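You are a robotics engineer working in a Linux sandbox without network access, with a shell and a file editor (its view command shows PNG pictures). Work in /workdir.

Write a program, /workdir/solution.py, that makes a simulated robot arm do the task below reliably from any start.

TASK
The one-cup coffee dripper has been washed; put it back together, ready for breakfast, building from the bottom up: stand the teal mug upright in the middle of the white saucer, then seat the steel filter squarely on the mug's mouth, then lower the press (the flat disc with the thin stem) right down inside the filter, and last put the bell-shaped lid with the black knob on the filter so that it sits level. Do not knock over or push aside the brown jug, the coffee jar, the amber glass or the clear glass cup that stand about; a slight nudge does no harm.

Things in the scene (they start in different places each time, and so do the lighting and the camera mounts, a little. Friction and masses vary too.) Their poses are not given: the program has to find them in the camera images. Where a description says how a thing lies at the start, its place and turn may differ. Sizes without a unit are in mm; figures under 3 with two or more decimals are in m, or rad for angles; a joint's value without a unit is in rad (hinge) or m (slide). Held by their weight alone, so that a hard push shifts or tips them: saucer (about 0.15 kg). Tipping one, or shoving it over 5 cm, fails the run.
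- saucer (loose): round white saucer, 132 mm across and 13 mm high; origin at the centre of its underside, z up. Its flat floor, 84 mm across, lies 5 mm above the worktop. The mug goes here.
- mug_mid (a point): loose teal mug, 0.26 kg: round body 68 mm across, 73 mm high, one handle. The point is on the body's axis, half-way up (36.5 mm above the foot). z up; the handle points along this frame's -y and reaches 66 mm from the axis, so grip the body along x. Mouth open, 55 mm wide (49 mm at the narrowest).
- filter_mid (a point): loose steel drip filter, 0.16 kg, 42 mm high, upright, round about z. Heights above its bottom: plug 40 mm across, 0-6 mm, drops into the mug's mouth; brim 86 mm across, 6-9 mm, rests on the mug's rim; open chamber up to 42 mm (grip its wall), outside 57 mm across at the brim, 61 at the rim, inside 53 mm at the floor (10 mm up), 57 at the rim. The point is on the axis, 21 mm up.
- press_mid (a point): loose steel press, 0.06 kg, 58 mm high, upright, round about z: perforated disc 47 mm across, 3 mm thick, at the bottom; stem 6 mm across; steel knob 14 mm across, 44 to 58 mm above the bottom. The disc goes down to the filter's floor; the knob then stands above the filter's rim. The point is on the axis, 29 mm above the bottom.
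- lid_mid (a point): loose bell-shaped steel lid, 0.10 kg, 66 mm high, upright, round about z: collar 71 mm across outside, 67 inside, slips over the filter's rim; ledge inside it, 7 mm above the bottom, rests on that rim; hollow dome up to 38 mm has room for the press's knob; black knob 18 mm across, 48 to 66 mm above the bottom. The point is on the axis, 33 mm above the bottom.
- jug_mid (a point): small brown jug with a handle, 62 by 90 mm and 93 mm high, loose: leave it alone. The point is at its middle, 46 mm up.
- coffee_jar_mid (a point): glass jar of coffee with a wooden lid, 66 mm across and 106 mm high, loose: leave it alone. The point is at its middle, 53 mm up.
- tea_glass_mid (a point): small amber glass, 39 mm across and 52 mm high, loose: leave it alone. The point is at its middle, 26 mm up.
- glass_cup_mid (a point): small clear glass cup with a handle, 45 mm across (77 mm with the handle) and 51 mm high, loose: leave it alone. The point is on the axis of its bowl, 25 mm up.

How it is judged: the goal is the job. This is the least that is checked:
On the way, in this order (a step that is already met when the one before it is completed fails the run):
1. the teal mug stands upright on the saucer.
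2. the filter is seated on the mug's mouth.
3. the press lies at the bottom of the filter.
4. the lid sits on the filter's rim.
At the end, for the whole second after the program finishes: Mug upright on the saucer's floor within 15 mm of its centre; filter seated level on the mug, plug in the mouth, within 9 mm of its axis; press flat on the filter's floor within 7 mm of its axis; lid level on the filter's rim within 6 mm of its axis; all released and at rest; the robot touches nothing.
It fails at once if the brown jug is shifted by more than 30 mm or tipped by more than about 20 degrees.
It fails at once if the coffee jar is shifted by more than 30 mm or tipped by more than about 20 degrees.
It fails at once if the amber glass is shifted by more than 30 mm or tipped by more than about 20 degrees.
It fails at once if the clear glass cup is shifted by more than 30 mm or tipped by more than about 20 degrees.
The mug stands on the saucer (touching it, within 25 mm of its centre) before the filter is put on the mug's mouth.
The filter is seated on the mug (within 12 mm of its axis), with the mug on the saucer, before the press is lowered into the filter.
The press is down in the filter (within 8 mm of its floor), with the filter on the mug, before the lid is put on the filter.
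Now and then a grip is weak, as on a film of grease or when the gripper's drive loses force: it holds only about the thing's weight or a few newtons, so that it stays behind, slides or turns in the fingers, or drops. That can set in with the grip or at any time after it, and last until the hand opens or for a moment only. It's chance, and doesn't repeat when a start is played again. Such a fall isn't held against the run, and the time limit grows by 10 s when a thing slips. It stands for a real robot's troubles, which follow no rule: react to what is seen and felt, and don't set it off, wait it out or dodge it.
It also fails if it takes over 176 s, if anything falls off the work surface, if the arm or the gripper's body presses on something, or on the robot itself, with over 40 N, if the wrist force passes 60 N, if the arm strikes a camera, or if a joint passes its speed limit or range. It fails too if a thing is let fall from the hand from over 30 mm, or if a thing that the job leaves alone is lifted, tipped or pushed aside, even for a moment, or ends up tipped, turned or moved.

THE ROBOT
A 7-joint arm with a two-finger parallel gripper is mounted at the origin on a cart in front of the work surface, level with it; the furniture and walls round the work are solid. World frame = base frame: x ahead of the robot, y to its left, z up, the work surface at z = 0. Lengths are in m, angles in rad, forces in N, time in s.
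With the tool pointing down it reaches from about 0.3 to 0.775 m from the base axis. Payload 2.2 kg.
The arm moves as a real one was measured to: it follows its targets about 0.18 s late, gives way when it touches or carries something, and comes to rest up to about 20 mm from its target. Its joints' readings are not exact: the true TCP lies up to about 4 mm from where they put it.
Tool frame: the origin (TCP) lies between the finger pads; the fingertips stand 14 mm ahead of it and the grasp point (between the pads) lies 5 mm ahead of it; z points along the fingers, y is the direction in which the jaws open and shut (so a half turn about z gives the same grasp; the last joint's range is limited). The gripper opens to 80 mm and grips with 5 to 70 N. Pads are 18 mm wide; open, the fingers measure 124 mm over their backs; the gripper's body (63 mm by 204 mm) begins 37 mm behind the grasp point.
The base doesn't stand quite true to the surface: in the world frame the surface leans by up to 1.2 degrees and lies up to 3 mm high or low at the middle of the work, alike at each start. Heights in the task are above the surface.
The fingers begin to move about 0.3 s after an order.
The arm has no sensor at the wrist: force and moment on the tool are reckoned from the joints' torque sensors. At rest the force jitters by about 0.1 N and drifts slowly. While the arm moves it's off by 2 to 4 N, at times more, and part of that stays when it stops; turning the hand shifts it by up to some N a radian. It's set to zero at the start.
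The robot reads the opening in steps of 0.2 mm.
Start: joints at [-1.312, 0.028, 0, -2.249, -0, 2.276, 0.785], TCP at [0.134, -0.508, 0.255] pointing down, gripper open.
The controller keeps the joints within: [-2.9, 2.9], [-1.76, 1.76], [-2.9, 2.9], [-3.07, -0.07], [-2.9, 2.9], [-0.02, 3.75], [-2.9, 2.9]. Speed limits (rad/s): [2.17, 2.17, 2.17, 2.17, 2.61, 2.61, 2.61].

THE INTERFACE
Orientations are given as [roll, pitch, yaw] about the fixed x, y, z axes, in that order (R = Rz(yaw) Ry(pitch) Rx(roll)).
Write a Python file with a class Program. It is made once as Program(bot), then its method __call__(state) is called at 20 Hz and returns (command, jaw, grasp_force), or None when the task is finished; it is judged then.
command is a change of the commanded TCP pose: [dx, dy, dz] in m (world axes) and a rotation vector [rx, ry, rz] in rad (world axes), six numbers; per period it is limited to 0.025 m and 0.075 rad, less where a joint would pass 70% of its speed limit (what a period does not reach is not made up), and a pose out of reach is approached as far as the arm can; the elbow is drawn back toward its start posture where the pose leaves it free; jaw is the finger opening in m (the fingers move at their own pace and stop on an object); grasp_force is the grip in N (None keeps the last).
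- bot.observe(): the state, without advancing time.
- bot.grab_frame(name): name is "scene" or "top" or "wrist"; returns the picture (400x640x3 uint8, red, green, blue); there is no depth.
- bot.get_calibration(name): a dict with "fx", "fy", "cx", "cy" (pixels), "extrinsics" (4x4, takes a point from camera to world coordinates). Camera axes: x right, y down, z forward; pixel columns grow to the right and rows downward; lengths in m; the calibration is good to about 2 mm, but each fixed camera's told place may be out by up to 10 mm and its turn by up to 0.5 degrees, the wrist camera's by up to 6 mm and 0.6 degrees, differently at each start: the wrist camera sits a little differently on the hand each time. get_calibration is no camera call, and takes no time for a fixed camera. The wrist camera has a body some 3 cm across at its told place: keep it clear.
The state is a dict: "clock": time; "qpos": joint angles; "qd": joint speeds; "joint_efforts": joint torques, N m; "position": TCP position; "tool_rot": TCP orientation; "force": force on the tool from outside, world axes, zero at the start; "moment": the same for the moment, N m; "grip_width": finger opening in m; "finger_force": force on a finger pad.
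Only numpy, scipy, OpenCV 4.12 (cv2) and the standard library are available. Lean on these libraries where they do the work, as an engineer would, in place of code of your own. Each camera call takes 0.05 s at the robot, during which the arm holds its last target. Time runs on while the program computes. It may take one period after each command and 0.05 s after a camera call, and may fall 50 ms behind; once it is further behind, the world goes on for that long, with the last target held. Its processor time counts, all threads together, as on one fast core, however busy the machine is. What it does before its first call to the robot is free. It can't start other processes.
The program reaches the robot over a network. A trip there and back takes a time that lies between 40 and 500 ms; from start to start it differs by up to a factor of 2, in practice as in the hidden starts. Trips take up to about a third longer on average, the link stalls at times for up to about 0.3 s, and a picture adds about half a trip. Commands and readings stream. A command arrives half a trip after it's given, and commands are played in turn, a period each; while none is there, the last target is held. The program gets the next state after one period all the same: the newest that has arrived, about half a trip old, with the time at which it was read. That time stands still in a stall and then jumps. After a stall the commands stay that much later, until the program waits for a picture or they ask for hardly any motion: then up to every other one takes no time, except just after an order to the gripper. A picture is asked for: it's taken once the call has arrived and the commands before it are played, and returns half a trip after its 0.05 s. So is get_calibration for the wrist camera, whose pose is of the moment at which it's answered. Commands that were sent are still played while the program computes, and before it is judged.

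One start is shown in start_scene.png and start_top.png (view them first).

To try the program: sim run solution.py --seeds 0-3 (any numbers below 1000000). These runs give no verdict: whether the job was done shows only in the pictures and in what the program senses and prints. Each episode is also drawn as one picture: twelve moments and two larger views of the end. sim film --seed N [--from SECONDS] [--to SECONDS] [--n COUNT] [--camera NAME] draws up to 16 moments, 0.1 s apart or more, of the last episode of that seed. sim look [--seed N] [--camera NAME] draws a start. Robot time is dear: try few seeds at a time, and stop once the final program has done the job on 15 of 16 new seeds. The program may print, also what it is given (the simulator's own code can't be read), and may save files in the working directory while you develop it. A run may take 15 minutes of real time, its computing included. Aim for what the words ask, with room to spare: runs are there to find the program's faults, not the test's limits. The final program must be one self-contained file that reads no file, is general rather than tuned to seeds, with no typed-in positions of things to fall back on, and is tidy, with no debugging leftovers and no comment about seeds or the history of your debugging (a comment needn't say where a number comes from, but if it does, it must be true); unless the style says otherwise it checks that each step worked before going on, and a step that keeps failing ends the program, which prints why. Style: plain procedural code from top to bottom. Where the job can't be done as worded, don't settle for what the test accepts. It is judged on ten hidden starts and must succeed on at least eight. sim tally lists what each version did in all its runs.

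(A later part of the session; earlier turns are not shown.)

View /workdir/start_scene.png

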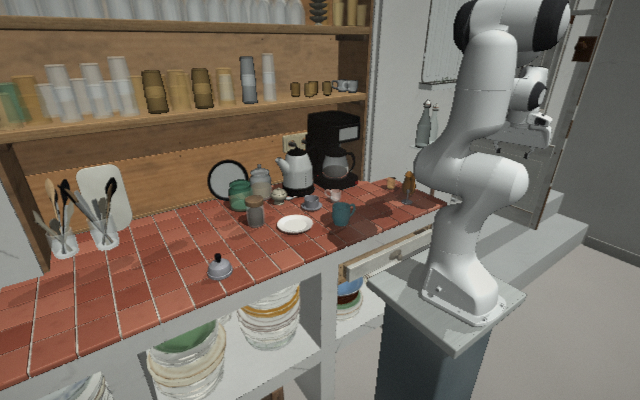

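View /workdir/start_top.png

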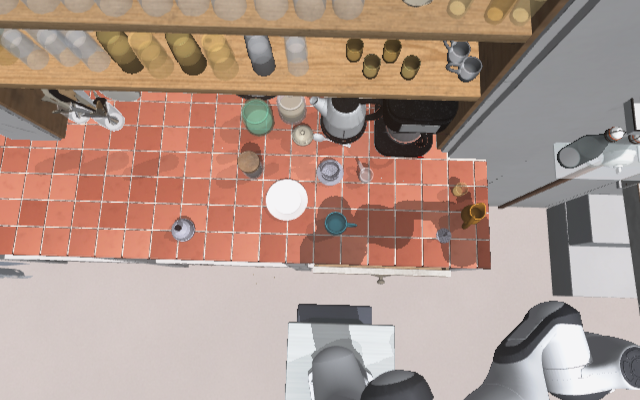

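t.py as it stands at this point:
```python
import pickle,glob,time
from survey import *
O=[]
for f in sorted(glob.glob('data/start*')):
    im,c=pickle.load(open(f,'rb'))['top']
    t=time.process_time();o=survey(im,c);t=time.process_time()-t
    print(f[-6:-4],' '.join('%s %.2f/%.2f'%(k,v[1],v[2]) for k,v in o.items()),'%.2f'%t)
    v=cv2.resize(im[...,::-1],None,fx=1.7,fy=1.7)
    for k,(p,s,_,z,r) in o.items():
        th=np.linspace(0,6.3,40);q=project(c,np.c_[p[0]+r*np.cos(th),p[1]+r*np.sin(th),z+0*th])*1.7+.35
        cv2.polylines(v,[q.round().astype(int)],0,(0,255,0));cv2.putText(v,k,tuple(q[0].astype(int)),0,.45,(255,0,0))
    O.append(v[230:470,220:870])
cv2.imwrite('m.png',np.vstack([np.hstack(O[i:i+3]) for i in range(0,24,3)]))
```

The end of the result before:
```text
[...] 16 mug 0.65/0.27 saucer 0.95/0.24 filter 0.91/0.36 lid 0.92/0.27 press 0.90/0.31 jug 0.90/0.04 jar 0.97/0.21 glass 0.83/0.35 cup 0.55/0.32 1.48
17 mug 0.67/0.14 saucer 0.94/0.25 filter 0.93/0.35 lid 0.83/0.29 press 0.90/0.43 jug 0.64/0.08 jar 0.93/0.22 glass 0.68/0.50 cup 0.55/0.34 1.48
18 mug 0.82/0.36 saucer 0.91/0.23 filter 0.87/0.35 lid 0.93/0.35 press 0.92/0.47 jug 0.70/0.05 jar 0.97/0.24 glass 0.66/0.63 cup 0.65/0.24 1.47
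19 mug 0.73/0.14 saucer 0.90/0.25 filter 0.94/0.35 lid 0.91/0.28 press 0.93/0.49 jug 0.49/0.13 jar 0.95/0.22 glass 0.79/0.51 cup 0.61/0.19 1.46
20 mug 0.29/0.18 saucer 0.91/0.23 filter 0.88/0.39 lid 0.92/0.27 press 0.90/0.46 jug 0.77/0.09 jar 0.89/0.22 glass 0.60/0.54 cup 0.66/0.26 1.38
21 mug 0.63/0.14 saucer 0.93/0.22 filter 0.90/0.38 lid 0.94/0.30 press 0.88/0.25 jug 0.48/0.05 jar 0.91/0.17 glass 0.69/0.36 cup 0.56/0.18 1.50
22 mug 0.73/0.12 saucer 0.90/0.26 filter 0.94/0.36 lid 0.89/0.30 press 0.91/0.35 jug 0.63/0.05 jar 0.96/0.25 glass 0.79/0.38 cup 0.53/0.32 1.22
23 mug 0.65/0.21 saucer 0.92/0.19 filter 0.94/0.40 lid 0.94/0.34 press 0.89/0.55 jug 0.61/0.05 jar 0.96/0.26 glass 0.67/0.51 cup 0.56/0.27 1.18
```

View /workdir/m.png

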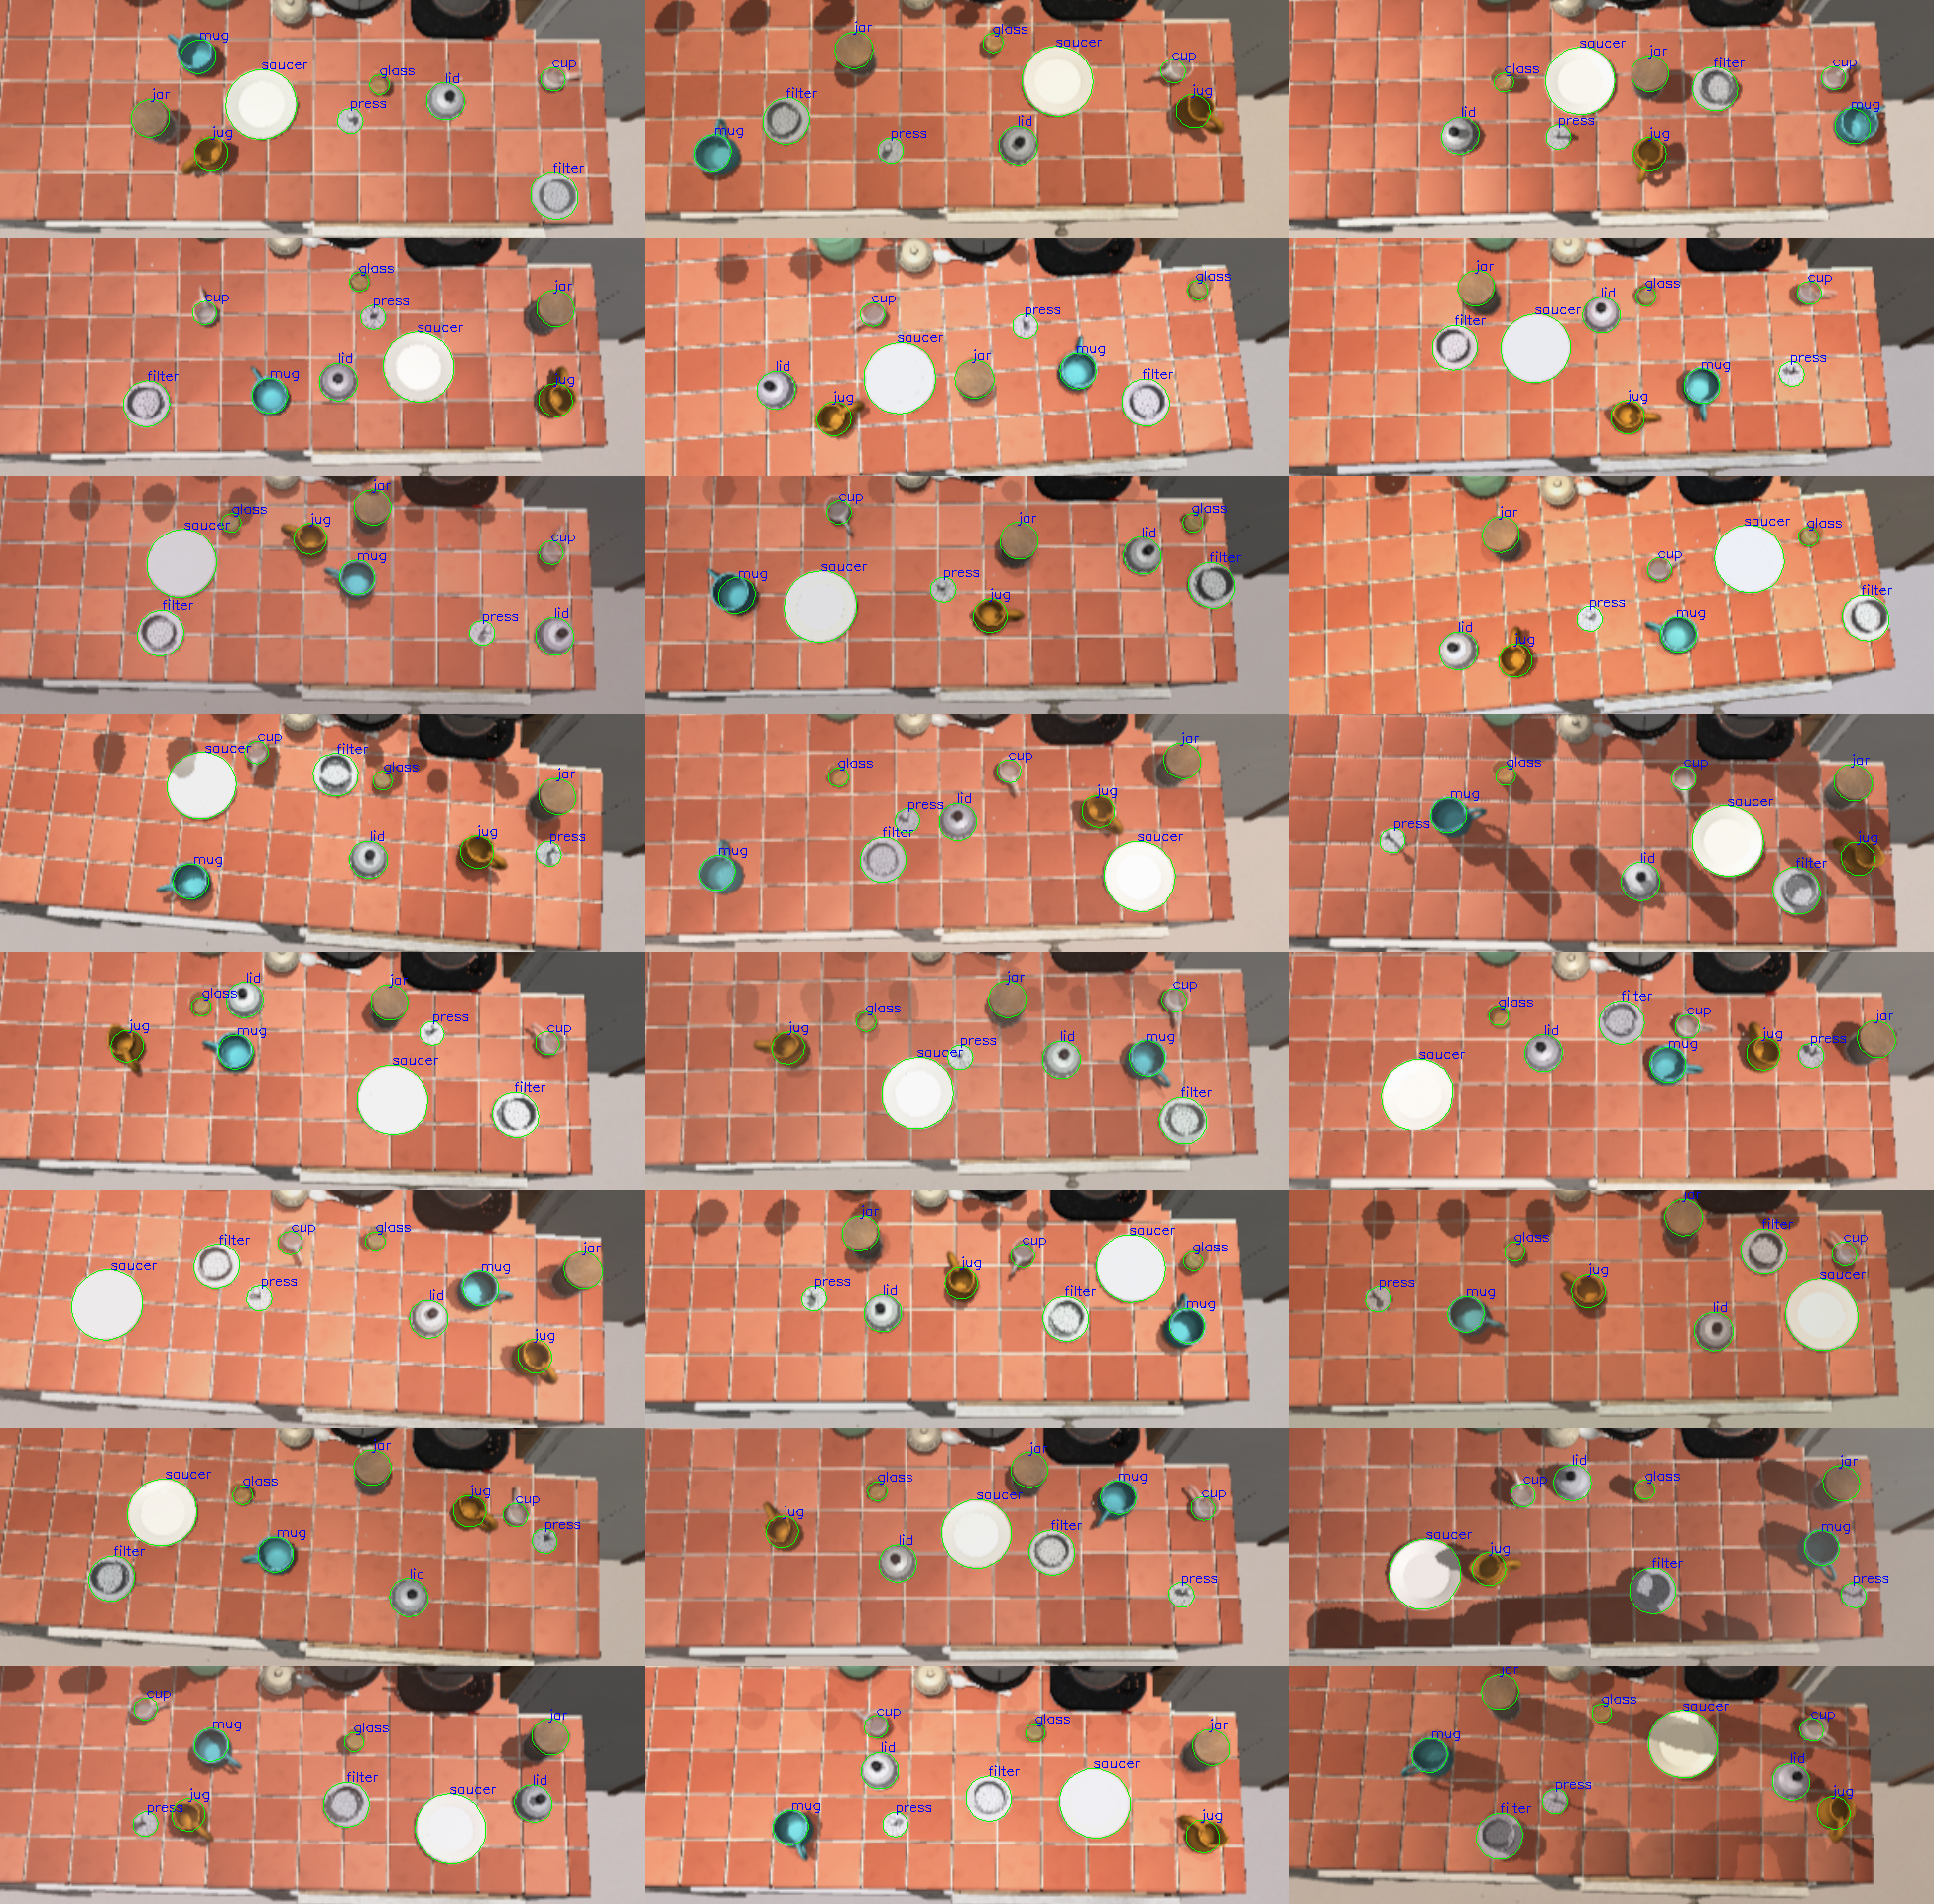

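```bash
cd /workdir; cat survey.py > probe1.py; cat >> probe1.py <<'E'
import pickle
cv2.setNumThreads(1)
def Rz(y): return Rotation.from_euler('xyz',[np.pi,0,y])
class Program:
    def __init__(s,bot):
        s.bot=bot;s.g=None;s.log=[];s.pics=[];s.jaw=.08
    def __call__(s,st):
        s.st=st
        if s.g is None:
            s.p=st['position'].copy();s.yaw=st['tool_rot'][2];s.g=s.run()
        r=next(s.g,None)
        s.log.append((st,s.p.copy(),s.yaw))
        if r is None: pickle.dump((s.log,s.pics,s.o),open('/workdir/data/probe1.pkl','wb'))
        return r
    def go(s,p,yaw,T,wait):
        p0,y0=s.p.copy(),s.yaw;n=int(T*20)
        for i in range(1,n+1):
            u=i/n;u=u*u*(3-2*u)
            q=p0+(np.array(p)-p0)*u;y=y0+(yaw-y0)*u
            c=np.r_[q-s.p,0,0,y-s.yaw];s.p,s.yaw=q,y
            yield c,s.jaw,20
        for i in range(int(wait*20)): yield np.zeros(6),s.jaw,20
    def pic(s,n):
        im=s.bot.grab_frame('wrist');s.pics.append((n,im,s.bot.get_calibration('wrist'),s.bot.observe()))
    def run(s):
        s.o=o=survey(s.bot.grab_frame('top'),s.bot.get_calibration('top'))
        for n,z in (('filter',.11),('mug',.14),('press',.14),('saucer',.16),('lid',.14)):
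            p=o[n][0]
            yield from s.go([*p,.2],0,2.2 if n=='filter' else 1.5,1.2);s.pic(n)
            yield from s.go([*p,z],0,.8,1.2);s.pic(n)
            if n in('filter','lid'):
                for d in ([.002,0,0],[.002,0,0],[-.002,0,0],[-.002,0,0],[0,.002,0],[0,.002,0],[0,-.002,0],[0,-.002,0]):
                    yield from s.go(s.p+d,0,.1,.7)
            if n=='lid':
                for y in (1.57,3.14):
                    yield from s.go([*p,z],y,1.8,1.2);s.pic(n)
                s.jaw=.018
                yield from s.go([*p,z],y,.1,2);s.pic(n)
            yield from s.go([*p,.2],s.yaw,.6,0)
E
sim run probe1.py --seeds 4; cat > t.py <<'E'
import pickle,cv2,numpy as np
from scipy.spatial.transform import Rotation as Ro
np.set_printoptions(precision=2,suppress=True,linewidth=200)
log,pics,o=pickle.load(open('data/probe1.pkl','rb'))
I=[p[1][...,::-1] for p in pics]
while len(I)%3:I.append(I[0]*0)
cv2.imwrite('m.png',np.vstack([np.hstack(I[i:i+3]) for i in range(0,len(I),3)]))
for i,(st,p,y) in enumerate(log):
    if i%4==0 and i<420 or i%10==0:
        e=(Ro.from_euler('xyz',st['tool_rot'])*Ro.from_euler('xyz',[np.pi,0,y]).inv()).as_rotvec()
        print(i,'%.2f'%st['clock'],p*1000,(st['position']-p)*1000,np.degrees(e),st['force'],'%.4f'%st['grip_width'])
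E
python3 t.py
```

View /workdir/m.png

```text
seed 4: ran (54.8 s, 0.39 s of it while the program computed)
  peaks (forces smoothed over 0.04 s; joint_speed as a share of its limit): {'wrist_N': 1.47, 'joint_speed': 0.47}
seed 4 drawn, picture: /workdir/pics/film_27_4.png
1 run
0 0.00 [ 134.4  -505.73  253.07] [-0.42 -0.37  0.08] [ 0.2   0.05 -0.11] [0. 0. 0.] 0.0806
4 0.74 [ 143.87 -497.36  251.25] [-9.88 -8.74  1.9 ] [ 0.2   0.06 -2.69] [0.07 0.05 0.  ] 0.0806
8 0.94 [ 163.9  -479.64  247.39] [-28.82 -25.43   4.98] [ 0.29  0.1  -8.  ] [-0.23 -0.11  0.59] 0.0806
10 1.04 [ 177.11 -467.96  244.85] [-37.71 -34.17   5.63] [  0.52   0.19 -10.73] [-0.62 -0.39  1.17] 0.0801
12 1.14 [ 192.03 -454.77  241.97] [-44.32 -42.48   5.32] [  0.72   0.28 -12.94] [-0.6  -0.57  0.74] 0.0799
16 1.34 [ 225.75 -424.94  235.48] [-52.79 -55.23   4.17] [  0.94   0.45 -16.18] [ 1.14 -0.88  1.08] 0.0799
20 1.54 [ 262.59 -392.37  228.39] [-57.89 -61.52   5.51] [  0.9    0.62 -18.13] [ 0.23 -1.12  0.02] 0.0799
24 1.74 [ 300.05 -359.24  221.17] [-59.88 -62.79   6.97] [  0.69   0.79 -18.86] [ 2.94 -2.1  -0.62] 0.0799
28 1.94 [ 335.64 -327.76  214.32] [-58.27 -59.97   7.02] [  0.44   0.94 -18.4 ] [ 1.72 -1.53  0.22] 0.0799
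30 2.04 [ 351.95 -313.33  211.18] [-56.05 -57.13   6.68] [  0.33   0.97 -17.74] [ 3.47 -1.43 -0.23] 0.0799
32 2.14 [ 366.87 -300.14  208.3 ] [-53.2  -53.06   6.77] [  0.21   0.95 -16.8 ] [ 2.35 -1.29  0.07] 0.0799
36 2.33 [ 391.26 -278.57  203.61] [-46.67 -42.79   8.72] [ -0.08   0.79 -14.46] [ 3.19 -0.79  1.11] 0.0799
40 2.54 [ 406.33 -265.25  200.71] [-33.93 -26.08   8.31] [ -0.21   0.51 -10.26] [ 4.11  0.11 -0.37] 0.0799
44 2.74 [ 410. -262.  200.] [-19.43  -7.32   2.94] [-0.06  0.35 -5.39] [3.44 0.89 0.7 ] 0.0799
48 2.94 [ 410. -262.  200.] [-8.59  4.01 -0.28] [ 0.14  0.28 -2.15] [ 5.42 -0.    0.24] 0.0799
50 3.03 [ 410. -262.  200.] [-6.33  5.75 -0.7 ] [ 0.2   0.26 -1.59] [ 4.73 -1.34  1.01] 0.0799
52 3.14 [ 410. -262.  200.] [-5.55  5.92 -0.77] [ 0.21  0.24 -1.35] [ 4.51 -1.29  1.14] 0.0799
56 3.34 [ 410. -262.  200.] [-5.95  4.85 -0.63] [ 0.2   0.22 -1.27] [ 5.45 -0.84  1.24] 0.0799
60 3.54 [ 410. -262.  200.] [-6.    4.77 -0.63] [ 0.2   0.23 -1.25] [ 5.81 -0.68  1.17] 0.0799
64 3.74 [ 410. -262.  200.] [-5.92  4.9  -0.64] [ 0.19  0.23 -1.23] [ 5.96 -0.67  1.12] 0.0799
68 3.94 [ 410.   -262.    198.99] [-5.93  4.88  0.37] [ 0.19  0.23 -1.23] [ 5.93 -0.63  1.15] 0.0799
70 4.54 [ 410.   -262.    191.69] [-6.    4.78  7.66] [ 0.19  0.23 -1.23] [ 6.01 -0.63  1.12] 0.0799
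72 4.64 [ 410.   -262.    179.13] [-6.02  4.75 20.22] [ 0.19  0.23 -1.23] [ 5.97 -0.62  1.17] 0.0799
76 4.84 [ 410.   -262.    146.61] [-4.97  4.36 49.58] [ 0.19  0.08 -1.22] [ 5.82 -0.5   3.04] 0.0799
80 5.04 [ 410.   -262.    118.31] [-1.88  2.72 57.59] [ 0.26 -0.22 -0.99] [6.48 0.35 1.9 ] 0.0799
84 5.24 [ 410. -262.  110.] [-1.58  1.58 31.03] [ 0.49 -0.16 -0.52] [ 6.39 -0.42  1.17] 0.0799
88 5.44 [ 410. -262.  110.] [-2.88  1.99  2.99] [ 0.82  0.06 -0.25] [6.49 1.04 0.95] 0.0799
90 5.54 [ 410. -262.  110.] [-3.49  2.5  -2.83] [ 0.93  0.17 -0.24] [ 6.76 -0.13  1.16] 0.0799
92 5.64 [ 410. -262.  110.] [-3.49  2.65 -3.62] [ 0.91  0.21 -0.21] [6.8  0.21 1.79] 0.0799
96 5.84 [ 410. -262.  110.] [-3.25  2.78 -3.63] [ 0.81  0.22 -0.14] [6.58 0.3  1.43] 0.0799
100 6.04 [ 410. -262.  110.] [-3.35  2.63 -3.7 ] [ 0.74  0.27 -0.12] [6.59 0.47 1.22] 0.0799
104 6.23 [ 410. -262.  110.] [-3.45  2.48 -3.76] [ 0.67  0.31 -0.11] [6.75 0.31 1.19] 0.0799
108 6.44 [ 411. -262.  110.] [-4.52  2.37 -3.81] [ 0.61  0.36 -0.09] [6.58 0.08 1.46] 0.0799
110 6.86 [ 412. -262.  110.] [-5.6   2.26 -3.87] [ 0.52  0.41 -0.06] [ 6.82 -0.04  1.51] 0.0799
112 6.96 [ 412. -262.  110.] [-5.61  2.23 -3.87] [ 0.52  0.41 -0.06] [ 6.84 -0.14  1.53] 0.0799
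116 7.15 [ 412. -262.  110.] [-5.1   2.52 -3.71] [0.47 0.4  0.02] [ 6.81 -0.37  1.46] 0.0799
120 7.36 [ 412. -262.  110.] [-4.68  2.7  -3.58] [0.41 0.41 0.09] [ 7.13 -0.2   1.24] 0.0799
124 7.55 [ 413. -262.  110.] [-5.78  2.54 -3.61] [0.37 0.44 0.09] [ 7.03 -0.13  1.11] 0.0799
128 7.74 [ 414. -262.  110.] [-6.86  2.43 -3.63] [0.32 0.47 0.1 ] [ 7.06 -0.08  0.76] 0.0799
130 7.86 [ 414. -262.  110.] [-6.51  2.38 -3.44] [0.28 0.46 0.13] [7.26 0.14 0.51] 0.0799
132 7.96 [ 414. -262.  110.] [-5.68  2.38 -3.  ] [0.22 0.4  0.19] [7.04 0.62 0.18] 0.0799
136 8.16 [ 414. -262.  110.] [-5.09  2.41 -2.7 ] [0.15 0.38 0.26] [ 7.11  0.79 -0.19] 0.0799
140 8.36 [ 413. -262.  110.] [-4.21  2.24 -2.73] [0.12 0.41 0.25] [ 7.17  1.11 -0.08] 0.0799
144 8.56 [ 412. -262.  110.] [-3.28  2.15 -2.75] [0.08 0.44 0.26] [ 7.32  1.13 -0.18] 0.0799
148 8.76 [ 412. -262.  110.] [-3.67  1.55 -2.76] [0.05 0.46 0.19] [ 7.49  0.86 -0.35] 0.0799
150 8.86 [ 412. -262.  110.] [-3.87  1.24 -2.77] [0.03 0.47 0.16] [ 7.52  0.55 -0.25] 0.0799
152 8.96 [ 412. -262.  110.] [-3.94  1.14 -2.78] [0.02 0.48 0.15] [ 7.65  0.59 -0.06] 0.0799
156 9.16 [ 411. -262.  110.] [-2.9   1.21 -2.79] [-0.01  0.5   0.17] [ 7.66  0.63 -0.04] 0.0799
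160 9.35 [ 410. -262.  110.] [-1.92  1.2  -2.8 ] [-0.03  0.52  0.19] [7.51 0.58 0.1 ] 0.0799
164 9.56 [ 410. -262.  110.] [-2.33  0.56 -2.82] [-0.06  0.54  0.11] [7.78 0.5  0.29] 0.0799
168 9.76 [ 410. -262.  110.] [-2.59  0.17 -2.83] [-0.08  0.55  0.07] [8.22 0.36 0.18] 0.0799
170 9.86 [ 410. -262.  110.] [-2.57  0.2  -2.83] [-0.09  0.56  0.08] [8.31 0.28 0.27] 0.0799
172 9.95 [ 410. -261.  110.] [-2.54 -0.76 -2.83] [-0.1   0.56  0.09] [8.22 0.29 0.25] 0.0799
176 10.16 [ 410. -260.  110.] [-2.54 -1.75 -2.84] [-0.12  0.58  0.1 ] [8.18 0.33 0.33] 0.0799
180 10.36 [ 410. -260.  110.] [-1.97 -0.86 -2.84] [-0.11  0.57  0.19] [ 7.5  -0.36  0.47] 0.0799
184 10.56 [ 410. -260.  110.] [-1.59 -0.25 -2.85] [-0.1   0.57  0.24] [ 7.05 -0.73  0.78] 0.0799
188 10.76 [ 410. -259.  110.] [-1.7  -1.42 -2.85] [-0.11  0.57  0.2 ] [ 6.88 -0.61  0.71] 0.0799
190 10.86 [ 410. -258.  110.] [-1.73 -2.46 -2.85] [-0.11  0.58  0.19] [ 6.9  -0.61  0.75] 0.0799
192 10.96 [ 410. -258.  110.] [-1.72 -2.45 -2.86] [-0.11  0.58  0.18] [ 6.88 -0.53  0.74] 0.0799
196 11.16 [ 410. -258.  110.] [-1.12 -1.49 -2.86] [-0.1   0.57  0.27] [ 6.65 -0.69  0.83] 0.0799
200 11.36 [ 410. -258.  110.] [-0.73 -0.89 -2.86] [-0.09  0.57  0.32] [ 6.19 -0.73  1.07] 0.0799
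204 11.56 [ 410. -259.  110.] [-0.85 -0.06 -2.87] [-0.1   0.57  0.29] [ 6.23 -0.56  1.02] 0.0799
208 11.76 [ 410. -260.  110.] [-0.88  0.89 -2.87] [-0.1   0.57  0.27] [ 6.41 -0.46  0.95] 0.0799
210 11.86 [ 410. -260.  110.] [-1.02  0.66 -2.87] [-0.11  0.58  0.23] [ 6.7  -0.28  0.86] 0.0799
212 11.96 [ 410. -260.  110.] [-1.4   0.07 -2.87] [-0.12  0.59  0.15] [ 6.68 -0.06  0.99] 0.0799
216 12.16 [ 410. -260.  110.] [-1.71 -0.41 -2.88] [-0.13  0.59  0.09] [7.18 0.3  0.76] 0.0799
220 12.36 [ 410. -261.  110.] [-1.69  0.61 -2.88] [-0.13  0.59  0.08] [7.23 0.33 0.82] 0.0799
224 12.55 [ 410. -262.  110.] [-1.67  1.65 -2.88] [-0.13  0.59  0.07] [7.28 0.38 0.76] 0.0799
228 12.76 [ 410. -262.  110.] [-2.2   0.83 -2.88] [-0.15  0.61 -0.04] [7.44 0.45 1.03] 0.0799
230 12.86 [ 410. -262.  110.] [-2.43  0.48 -2.89] [-0.16  0.61 -0.08] [7.42 0.39 0.96] 0.0799
232 12.96 [ 410. -262.  110.] [-2.48  0.4  -2.89] [-0.16  0.61 -0.1 ] [7.28 0.49 1.02] 0.0799
236 13.16 [ 410.   -262.    111.77] [-2.48  0.39 -4.66] [-0.15  0.61 -0.1 ] [7.34 0.55 1.04] 0.0799
240 13.36 [ 410.   -262.    143.85] [ -2.49   0.37 -36.74] [-0.15  0.61 -0.11] [7.35 0.6  1.11] 0.0799
244 13.55 [ 410.   -262.    185.94] [ -1.6   -0.27 -76.21] [-0.3   0.38 -0.13] [ 6.77  0.17 -1.21] 0.0799
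248 13.76 [ 410.2 -261.6  200. ] [  0.64  -2.95 -60.58] [-0.48  0.38 -0.21] [ 6.5  -0.03 -2.24] 0.0799
250 13.86 [ 411.68 -258.58  200.  ] [  0.22  -6.89 -37.22] [-0.61  0.32 -0.28] [ 7.13 -0.31 -1.17] 0.0799
252 13.95 [ 414.44 -252.96  200.  ] [ -2.48 -12.51 -17.87] [-0.81  0.11 -0.33] [ 7.28 -0.36 -0.11] 0.0799
256 14.15 [ 422.96 -235.65  200.  ] [-10.63 -27.78  -0.76] [-1.07 -0.29 -0.2 ] [ 6.53 -1.52  0.8 ] 0.0799
260 14.36 [ 434.04 -213.13  200.  ] [-17.09 -41.15  -1.59] [-0.86 -0.29  0.69] [ 5.84 -1.31  0.53] 0.0799
264 14.56 [ 445.96 -188.87  200.  ] [-19.27 -47.08  -2.27] [-0.73 -0.27  1.1 ] [ 6.55 -1.17  1.  ] 0.0799
268 14.76 [ 457.04 -166.35  200.  ] [-17.89 -45.    -2.46] [-0.67 -0.3   1.2 ] [ 6.38 -1.93  0.56] 0.0799
270 14.86 [ 461.72 -156.83  200.  ] [-16.66 -41.77  -2.46] [-0.65 -0.33  1.22] [ 5.95 -1.12  0.53] 0.0799
272 14.94 [ 465.56 -149.04  200.  ] [-15.99 -39.16  -2.45] [-0.63 -0.35  1.22] [ 6.89 -2.81 -0.1 ] 0.0799
276 15.16 [ 469.8 -140.4  200. ] [-10.82 -23.51  -2.43] [-0.59 -0.39  1.23] [ 6.76 -3.28 -0.38] 0.0799
280 15.36 [ 470. -140.  200.] [-5.69 -8.16 -2.42] [-0.56 -0.42  1.23] [ 6.51 -2.11 -0.12] 0.0799
284 15.56 [ 470. -140.  200.] [-3.85 -2.26 -2.42] [-0.56 -0.42  1.24] [ 6.39 -2.18  0.31] 0.0799
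288 15.76 [ 470. -140.  200.] [-3.8  -2.09 -2.42] [-0.56 -0.42  1.24] [ 6.28 -2.26  0.53] 0.0799
290 15.86 [ 470. -140.  200.] [-3.78 -2.04 -2.42] [-0.56 -0.42  1.25] [ 6.14 -2.38  0.65] 0.0799
292 15.96 [ 470. -140.  200.] [-3.76 -1.94 -2.42] [-0.56 -0.42  1.26] [ 6.2  -2.26  0.49] 0.0799
296 16.16 [ 470. -140.  200.] [-3.72 -1.83 -2.43] [-0.57 -0.42  1.27] [ 6.11 -2.29  0.45] 0.0799
300 16.36 [ 470. -140.  200.] [-3.73 -1.84 -2.43] [-0.57 -0.42  1.27] [ 5.94 -2.37  0.41] 0.0799
304 16.95 [ 470.   -140.    194.46] [-3.74 -1.88  3.09] [-0.59 -0.41  1.27] [ 6.01 -2.28  0.49] 0.0799
308 17.15 [ 470.  -140.   175.6] [-3.78 -1.92 21.87] [-0.59 -0.4   1.27] [ 5.96 -2.25  0.71] 0.0799
310 17.25 [ 470.  -140.   164.4] [-4.17 -1.77 31.57] [-0.52 -0.24  1.26] [ 6.52 -2.3   1.13] 0.0799
312 17.35 [ 470.   -140.    153.92] [-4.82 -1.43 37.79] [-0.37  0.11  1.25] [ 6.34 -0.5   2.01] 0.0799
316 17.55 [ 470.   -140.    140.67] [-3.04 -1.46 33.26] [-0.14  0.2   1.18] [7.46 0.39 1.96] 0.0799
320 17.75 [ 470. -140.  140.] [-2.22 -1.39 10.96] [0.13 0.34 1.11] [7.79 0.26 0.73] 0.0799
324 17.95 [ 470. -140.  140.] [-2.54 -1.23 -1.65] [0.29 0.55 1.07] [7.11 0.54 1.17] 0.0799
328 18.15 [ 470. -140.  140.] [-2.5  -1.2  -2.32] [0.26 0.55 1.09] [7.14 0.17 1.69] 0.0799
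330 18.25 [ 470. -140.  140.] [-2.46 -1.16 -2.32] [0.25 0.55 1.1 ] [ 7.15 -0.02  1.76] 0.0799
332 18.34 [ 470. -140.  140.] [-2.46 -1.17 -2.32] [0.23 0.56 1.1 ] [ 7.25 -0.1   1.72] 0.0799
336 18.55 [ 470. -140.  140.] [-2.49 -1.24 -2.34] [0.2  0.57 1.11] [ 7.22 -0.15  1.66] 0.0799
340 18.74 [ 470. -140.  140.] [-2.51 -1.29 -2.35] [0.18 0.58 1.11] [ 7.09 -0.08  1.64] 0.0799
344 19.27 [ 470.   -140.    149.38] [ -2.53  -1.35 -11.74] [0.13 0.59 1.12] [ 7.07 -0.17  1.66] 0.0799
348 19.47 [ 470.   -140.    177.43] [ -2.54  -1.39 -39.78] [0.13 0.59 1.12] [ 7.08 -0.12  1.58] 0.0799
350 19.57 [ 470.   -140.    190.63] [ -1.95  -1.59 -51.4 ] [0.06 0.42 1.12] [ 6.61  0.72 -0.34] 0.0799
352 19.66 [ 470.   -140.    198.82] [ -0.65  -2.09 -53.89] [-0.09  0.07  1.13] [ 6.33  0.65 -2.06] 0.0799
356 19.87 [ 472.8 -137.7  200. ] [ -1.8   -5.35 -27.14] [-0.35 -0.08  1.13] [ 5.51  0.08 -0.27] 0.0799
360 20.06 [ 483.79 -128.69  200.  ] [-12.96 -14.2   -6.33] [-0.62 -0.47  1.18] [ 6.16 -0.24 -1.28] 0.0799
364 20.27 [ 500.47 -115.01  200.  ] [-27.88 -23.29  -3.85] [-0.67 -0.61  1.23] [ 5.58 -1.06 -0.96] 0.0799
368 20.47 [520. -99. 200.] [-38.73 -28.49  -1.36] [-0.69 -0.84  1.16] [6.36 0.21 0.28] 0.0799
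370 20.57 [529.94 -90.85 200.  ] [-41.01 -29.51  -0.4 ] [-0.66 -0.93  1.13] [ 6.01 -0.81  0.27] 0.0799
372 20.67 [539.53 -82.99 200.  ] [-41.56 -29.37  -0.09] [-0.59 -0.98  1.1 ] [ 5.23 -0.85 -0.14] 0.0799
376 20.87 [556.21 -69.31 200.  ] [-38.44 -26.11  -0.58] [-0.36 -1.01  1.05] [ 4.89 -1.53  1.03] 0.0799
380 21.07 [567.2 -60.3 200. ] [-30.24 -19.19  -1.24] [-0.11 -0.99  0.99] [ 2.29 -0.87  1.08] 0.0799
384 21.27 [570. -58. 200.] [-17.34  -8.98  -1.85] [ 0.09 -0.96  0.95] [ 3.54 -1.2   1.34] 0.0799
388 21.47 [570. -58. 200.] [-7.78 -2.16 -2.61] [ 0.2  -0.9   0.94] [ 4.57 -0.28  0.73] 0.0799
390 21.57 [570. -58. 200.] [-5.72 -1.04 -2.99] [ 0.22 -0.88  0.95] [3.94 0.03 1.17] 0.0799
392 21.66 [570. -58. 200.] [-5.04 -0.95 -3.17] [ 0.23 -0.86  0.96] [3.82 0.23 1.37] 0.0799
396 21.86 [570. -58. 200.] [-4.84 -0.96 -3.07] [ 0.24 -0.86  0.96] [3.77 0.42 1.62] 0.0799
400 22.07 [570. -58. 200.] [-4.8  -0.72 -3.06] [ 0.23 -0.86  0.98] [4.14 0.47 1.6 ] 0.0799
404 22.27 [570. -58. 200.] [-4.79 -0.65 -3.09] [ 0.18 -0.85  1.  ] [4.25 0.51 1.63] 0.0799
408 22.47 [570.   -58.   199.33] [-4.79 -0.77 -2.43] [ 0.13 -0.84  1.  ] [4.18 0.67 1.71] 0.0799
410 22.88 [570.   -58.   194.46] [-4.79 -0.88  2.42] [ 0.06 -0.83  1.01] [4.3  0.7  1.66] 0.0799
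412 22.98 [570.   -58.   186.08] [-4.79 -0.9  10.8 ] [ 0.06 -0.83  1.01] [4.34 0.69 1.52] 0.0799
416 23.17 [570.  -58.  164.4] [-5.24 -0.96 30.64] [ 0.06 -0.65  1.  ] [4.55 0.53 2.69] 0.0799
420 23.38 [570.   -58.   145.54] [-6.7  -0.78 36.31] [0.18 0.18 0.99] [ 4.45 -0.8   2.8 ] 0.0799
430 23.88 [570. -58. 140.] [-5.18 -0.82 -3.17] [0.36 0.57 0.95] [ 5.34 -0.72  1.48] 0.0799
440 24.38 [570. -58. 140.] [-5.07 -0.88 -3.68] [0.25 0.56 0.98] [ 4.63 -0.51  1.84] 0.0799
450 25.21 [570.   -58.   149.38] [ -5.1   -1.08 -13.09] [0.13 0.58 1.  ] [ 4.8  -0.39  1.73] 0.0799
460 25.71 [569.74 -57.22 200.  ] [  1.12  -2.71 -40.7 ] [-0.07 -0.3   1.01] [ 7.47  0.59 -1.55] 0.0799
470 26.21 [545.62  14.53 200.  ] [ 25.1  -64.41  -4.91] [-0.26 -0.56  1.08] [ 8.12 -1.49  0.11] 0.0799
480 26.71 [507.28 128.59 200.  ] [ 34.29 -77.49  -7.21] [0.16 0.9  0.99] [ 5.78 -0.62  0.58] 0.0799
490 27.21 [490. 180. 200.] [ 11.97 -21.72  -5.95] [0.3  1.02 0.95] [ 7.86 -0.36  2.17] 0.0799
500 27.71 [490. 180. 200.] [ 3.34  0.96 -6.06] [0.27 1.06 0.88] [ 7.63 -0.59  2.16] 0.0799
510 28.21 [490. 180. 200.] [ 3.65  0.1  -6.26] [0.12 1.01 0.82] [ 6.93 -0.25  1.77] 0.0799
520 29.02 [490.   180.   183.73] [ 3.8  -0.27  9.79] [-0.04  0.94  0.82] [ 6.91 -0.22  2.13] 0.0799
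530 29.53 [490. 180. 160.] [-1.19 -1.94 13.94] [0.13 0.51 0.82] [ 5.06 -0.5   1.02] 0.0799
540 30.03 [490. 180. 160.] [-1.25 -2.03 -1.77] [0.1  0.71 0.79] [ 5.23 -1.18 -0.5 ] 0.0799
550 30.53 [490. 180. 160.] [-1.19 -2.18 -1.84] [-0.02  0.67  0.81] [ 5.32 -0.64 -0.89] 0.0799
560 31.34 [490.   180.   184.95] [ -1.12  -2.38 -26.84] [-0.12  0.63  0.83] [ 5.2  -0.39 -1.14] 0.0799
570 31.85 [489.7  196.89 200.  ] [  1.64 -18.76 -13.39] [-0.01 -0.45  0.87] [ 5.81 -1.43 -2.03] 0.0799
580 32.35 [488. 294. 200.] [ -3.2  -79.82  -1.84] [ 0.22 -0.88  0.96] [ 5.59 -1.25 -2.72] 0.0799
590 32.84 [486.3  391.11 200.  ] [ -7.47 -69.43  -0.8 ] [ 1.03 -0.42  0.79] [ 4.62 -0.91  0.8 ] 0.0799
600 33.35 [486. 408. 200.] [-7.08 -7.4  -3.23] [ 1.08 -0.05  0.86] [ 6.22 -0.73  0.02] 0.0799
610 33.84 [486. 408. 200.] [-3.48 -4.07 -3.91] [ 0.98 -0.07  0.71] [ 6.2  -0.58 -0.54] 0.0799
620 34.35 [486.   408.   199.33] [-3.41 -4.06 -3.36] [ 0.79 -0.22  0.75] [ 6.36 -0.51 -0.37] 0.0799
630 35.38 [486.   408.   153.92] [-3.9  -5.59 35.45] [ 0.11 -0.01  0.76] [ 7.   -1.26  0.98] 0.0799
640 35.88 [486. 408. 140.] [-3.31 -5.08 -0.44] [-0.32  0.57  0.74] [5.1  0.8  1.27] 0.0799
650 36.37 [486. 408. 140.] [-3.16 -5.22 -4.72] [-0.47  0.47  0.78] [5.88 1.11 1.56] 0.0799
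660 36.88 [487. 408. 140.] [-3.93 -5.48 -4.78] [-0.62  0.35  0.81] [5.84 1.16 1.32] 0.0799
670 37.68 [488. 408. 140.] [-4.23 -6.11 -4.7 ] [-0.7   0.25  0.76] [5.78 1.48 0.42] 0.0799
680 38.19 [490. 408. 140.] [-5.49 -6.29 -4.31] [-0.74  0.15  0.71] [ 5.55  0.69 -0.43] 0.0799
690 38.69 [490. 408. 140.] [-3.82 -6.61 -3.31] [-0.68  0.02  0.53] [ 5.59  0.55 -0.75] 0.0799
700 39.19 [488. 408. 140.] [-2.23 -6.08 -3.31] [-0.68  0.02  0.5 ] [ 5.86  0.48 -0.78] 0.0799
710 39.69 [486. 408. 140.] [-0.72 -5.5  -3.32] [-0.68  0.02  0.51] [ 6.03  0.26 -0.8 ] 0.0799
720 40.19 [486. 408. 140.] [-1.66 -4.38 -3.33] [-0.67  0.03  0.58] [ 6.13  0.26 -0.57] 0.0799
730 40.69 [486. 410. 140.] [-1.64 -6.41 -3.34] [-0.68  0.03  0.55] [ 6.2   0.06 -0.3 ] 0.0799
740 41.19 [486. 411. 140.] [-2.5  -6.38 -3.35] [-0.67  0.03  0.63] [ 6.53 -0.59 -0.42] 0.0799
750 41.69 [486. 412. 140.] [-3.43 -6.28 -3.35] [-0.66  0.05  0.72] [ 7.14 -1.25 -0.44] 0.0799
760 42.19 [486. 410. 140.] [-3.38 -4.34 -3.35] [-0.66  0.04  0.69] [ 6.9  -1.21 -0.13] 0.0799
770 42.69 [486. 410. 140.] [-2.53 -5.36 -3.36] [-0.7   0.01  0.57] [ 6.71 -0.82  0.25] 0.0799
780 43.19 [486. 408. 140.] [-2.03 -3.95 -3.37] [-0.72 -0.    0.5 ] [ 6.66 -0.7  -0.12] 0.0799
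790 43.69 [486. 408. 140.] [-1.71 -4.35 -3.37] [-0.73 -0.02 -1.32] [ 6.14 -0.3  -0.42] 0.0799
800 44.19 [486. 408. 140.] [-1.91 -4.1  -3.37] [ -0.71  -0.14 -21.15] [ 7.21 -0.41 -0.73] 0.0799
810 44.69 [486. 408. 140.] [-3.09 -2.18 -2.51] [ -0.29   0.19 -28.32] [8.36 1.15 0.27] 0.0799
820 45.18 [486. 408. 140.] [-2.55 -1.83 -1.12] [ -0.03   0.13 -18.61] [ 7.89  2.47 -1.96] 0.0799
830 45.69 [486. 408. 140.] [-2.73 -1.58 -1.3 ] [ 0.06  0.17 -2.07] [8.27 3.9  0.5 ] 0.0799
840 46.19 [486. 408. 140.] [-2.07 -2.58 -1.75] [-0.15  0.04 -1.02] [6.92 4.13 0.27] 0.0799
850 47.03 [486. 408. 140.] [-2.23 -3.34 -3.44] [-0.65 -0.14 -2.54] [7.01 4.5  0.97] 0.0799
860 47.53 [486. 408. 140.] [-2.12 -3.51 -3.5 ] [ -0.64  -0.25 -21.85] [6.06 3.71 1.59] 0.0799
870 48.03 [486. 408. 140.] [-3.51 -1.46 -2.7 ] [ -0.25   0.1  -35.33] [ 8.58  6.25 -0.16] 0.0799
880 48.52 [486. 408. 140.] [-2.66 -1.54 -1.57] [  0.1    0.18 -25.06] [ 6.58  7.76 -0.18] 0.0799
890 49.03 [486. 408. 140.] [-2.85 -1.3  -1.94] [ 0.2   0.18 -3.29] [4.34 6.84 0.29] 0.0799
900 49.52 [486. 408. 140.] [-2.06 -2.67 -2.83] [-0.13 -0.   -1.01] [4.57 7.63 1.38] 0.0799
910 50.48 [486. 408. 140.] [-3.05 -3.52 -6.24] [-0.69  0.09 -0.79] [4.7  7.49 1.91] 0.0799
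920 50.98 [486. 408. 140.] [-3.16 -3.92 -7.03] [-0.74  0.2  -0.8 ] [5.17 7.28 1.34] 0.0642
930 51.48 [486. 408. 140.] [-3.33 -3.97 -7.77] [-0.82  0.27 -0.8 ] [5.56 7.5  1.33] 0.0188
940 51.98 [486. 408. 140.] [-3.17 -3.9  -8.02] [-0.85  0.28 -0.8 ] [5.6  7.35 1.35] 0.0179
950 52.48 [486.   408.   141.18] [-3.05 -3.86 -9.37] [-0.87  0.29 -0.8 ] [5.45 7.24 1.33] 0.0179
960 53.29 [486.   408.   198.82] [  0.04  -1.54 -54.13] [-0.28 -0.39 -0.81] [ 4.58  7.22 -0.88] 0.0179
```

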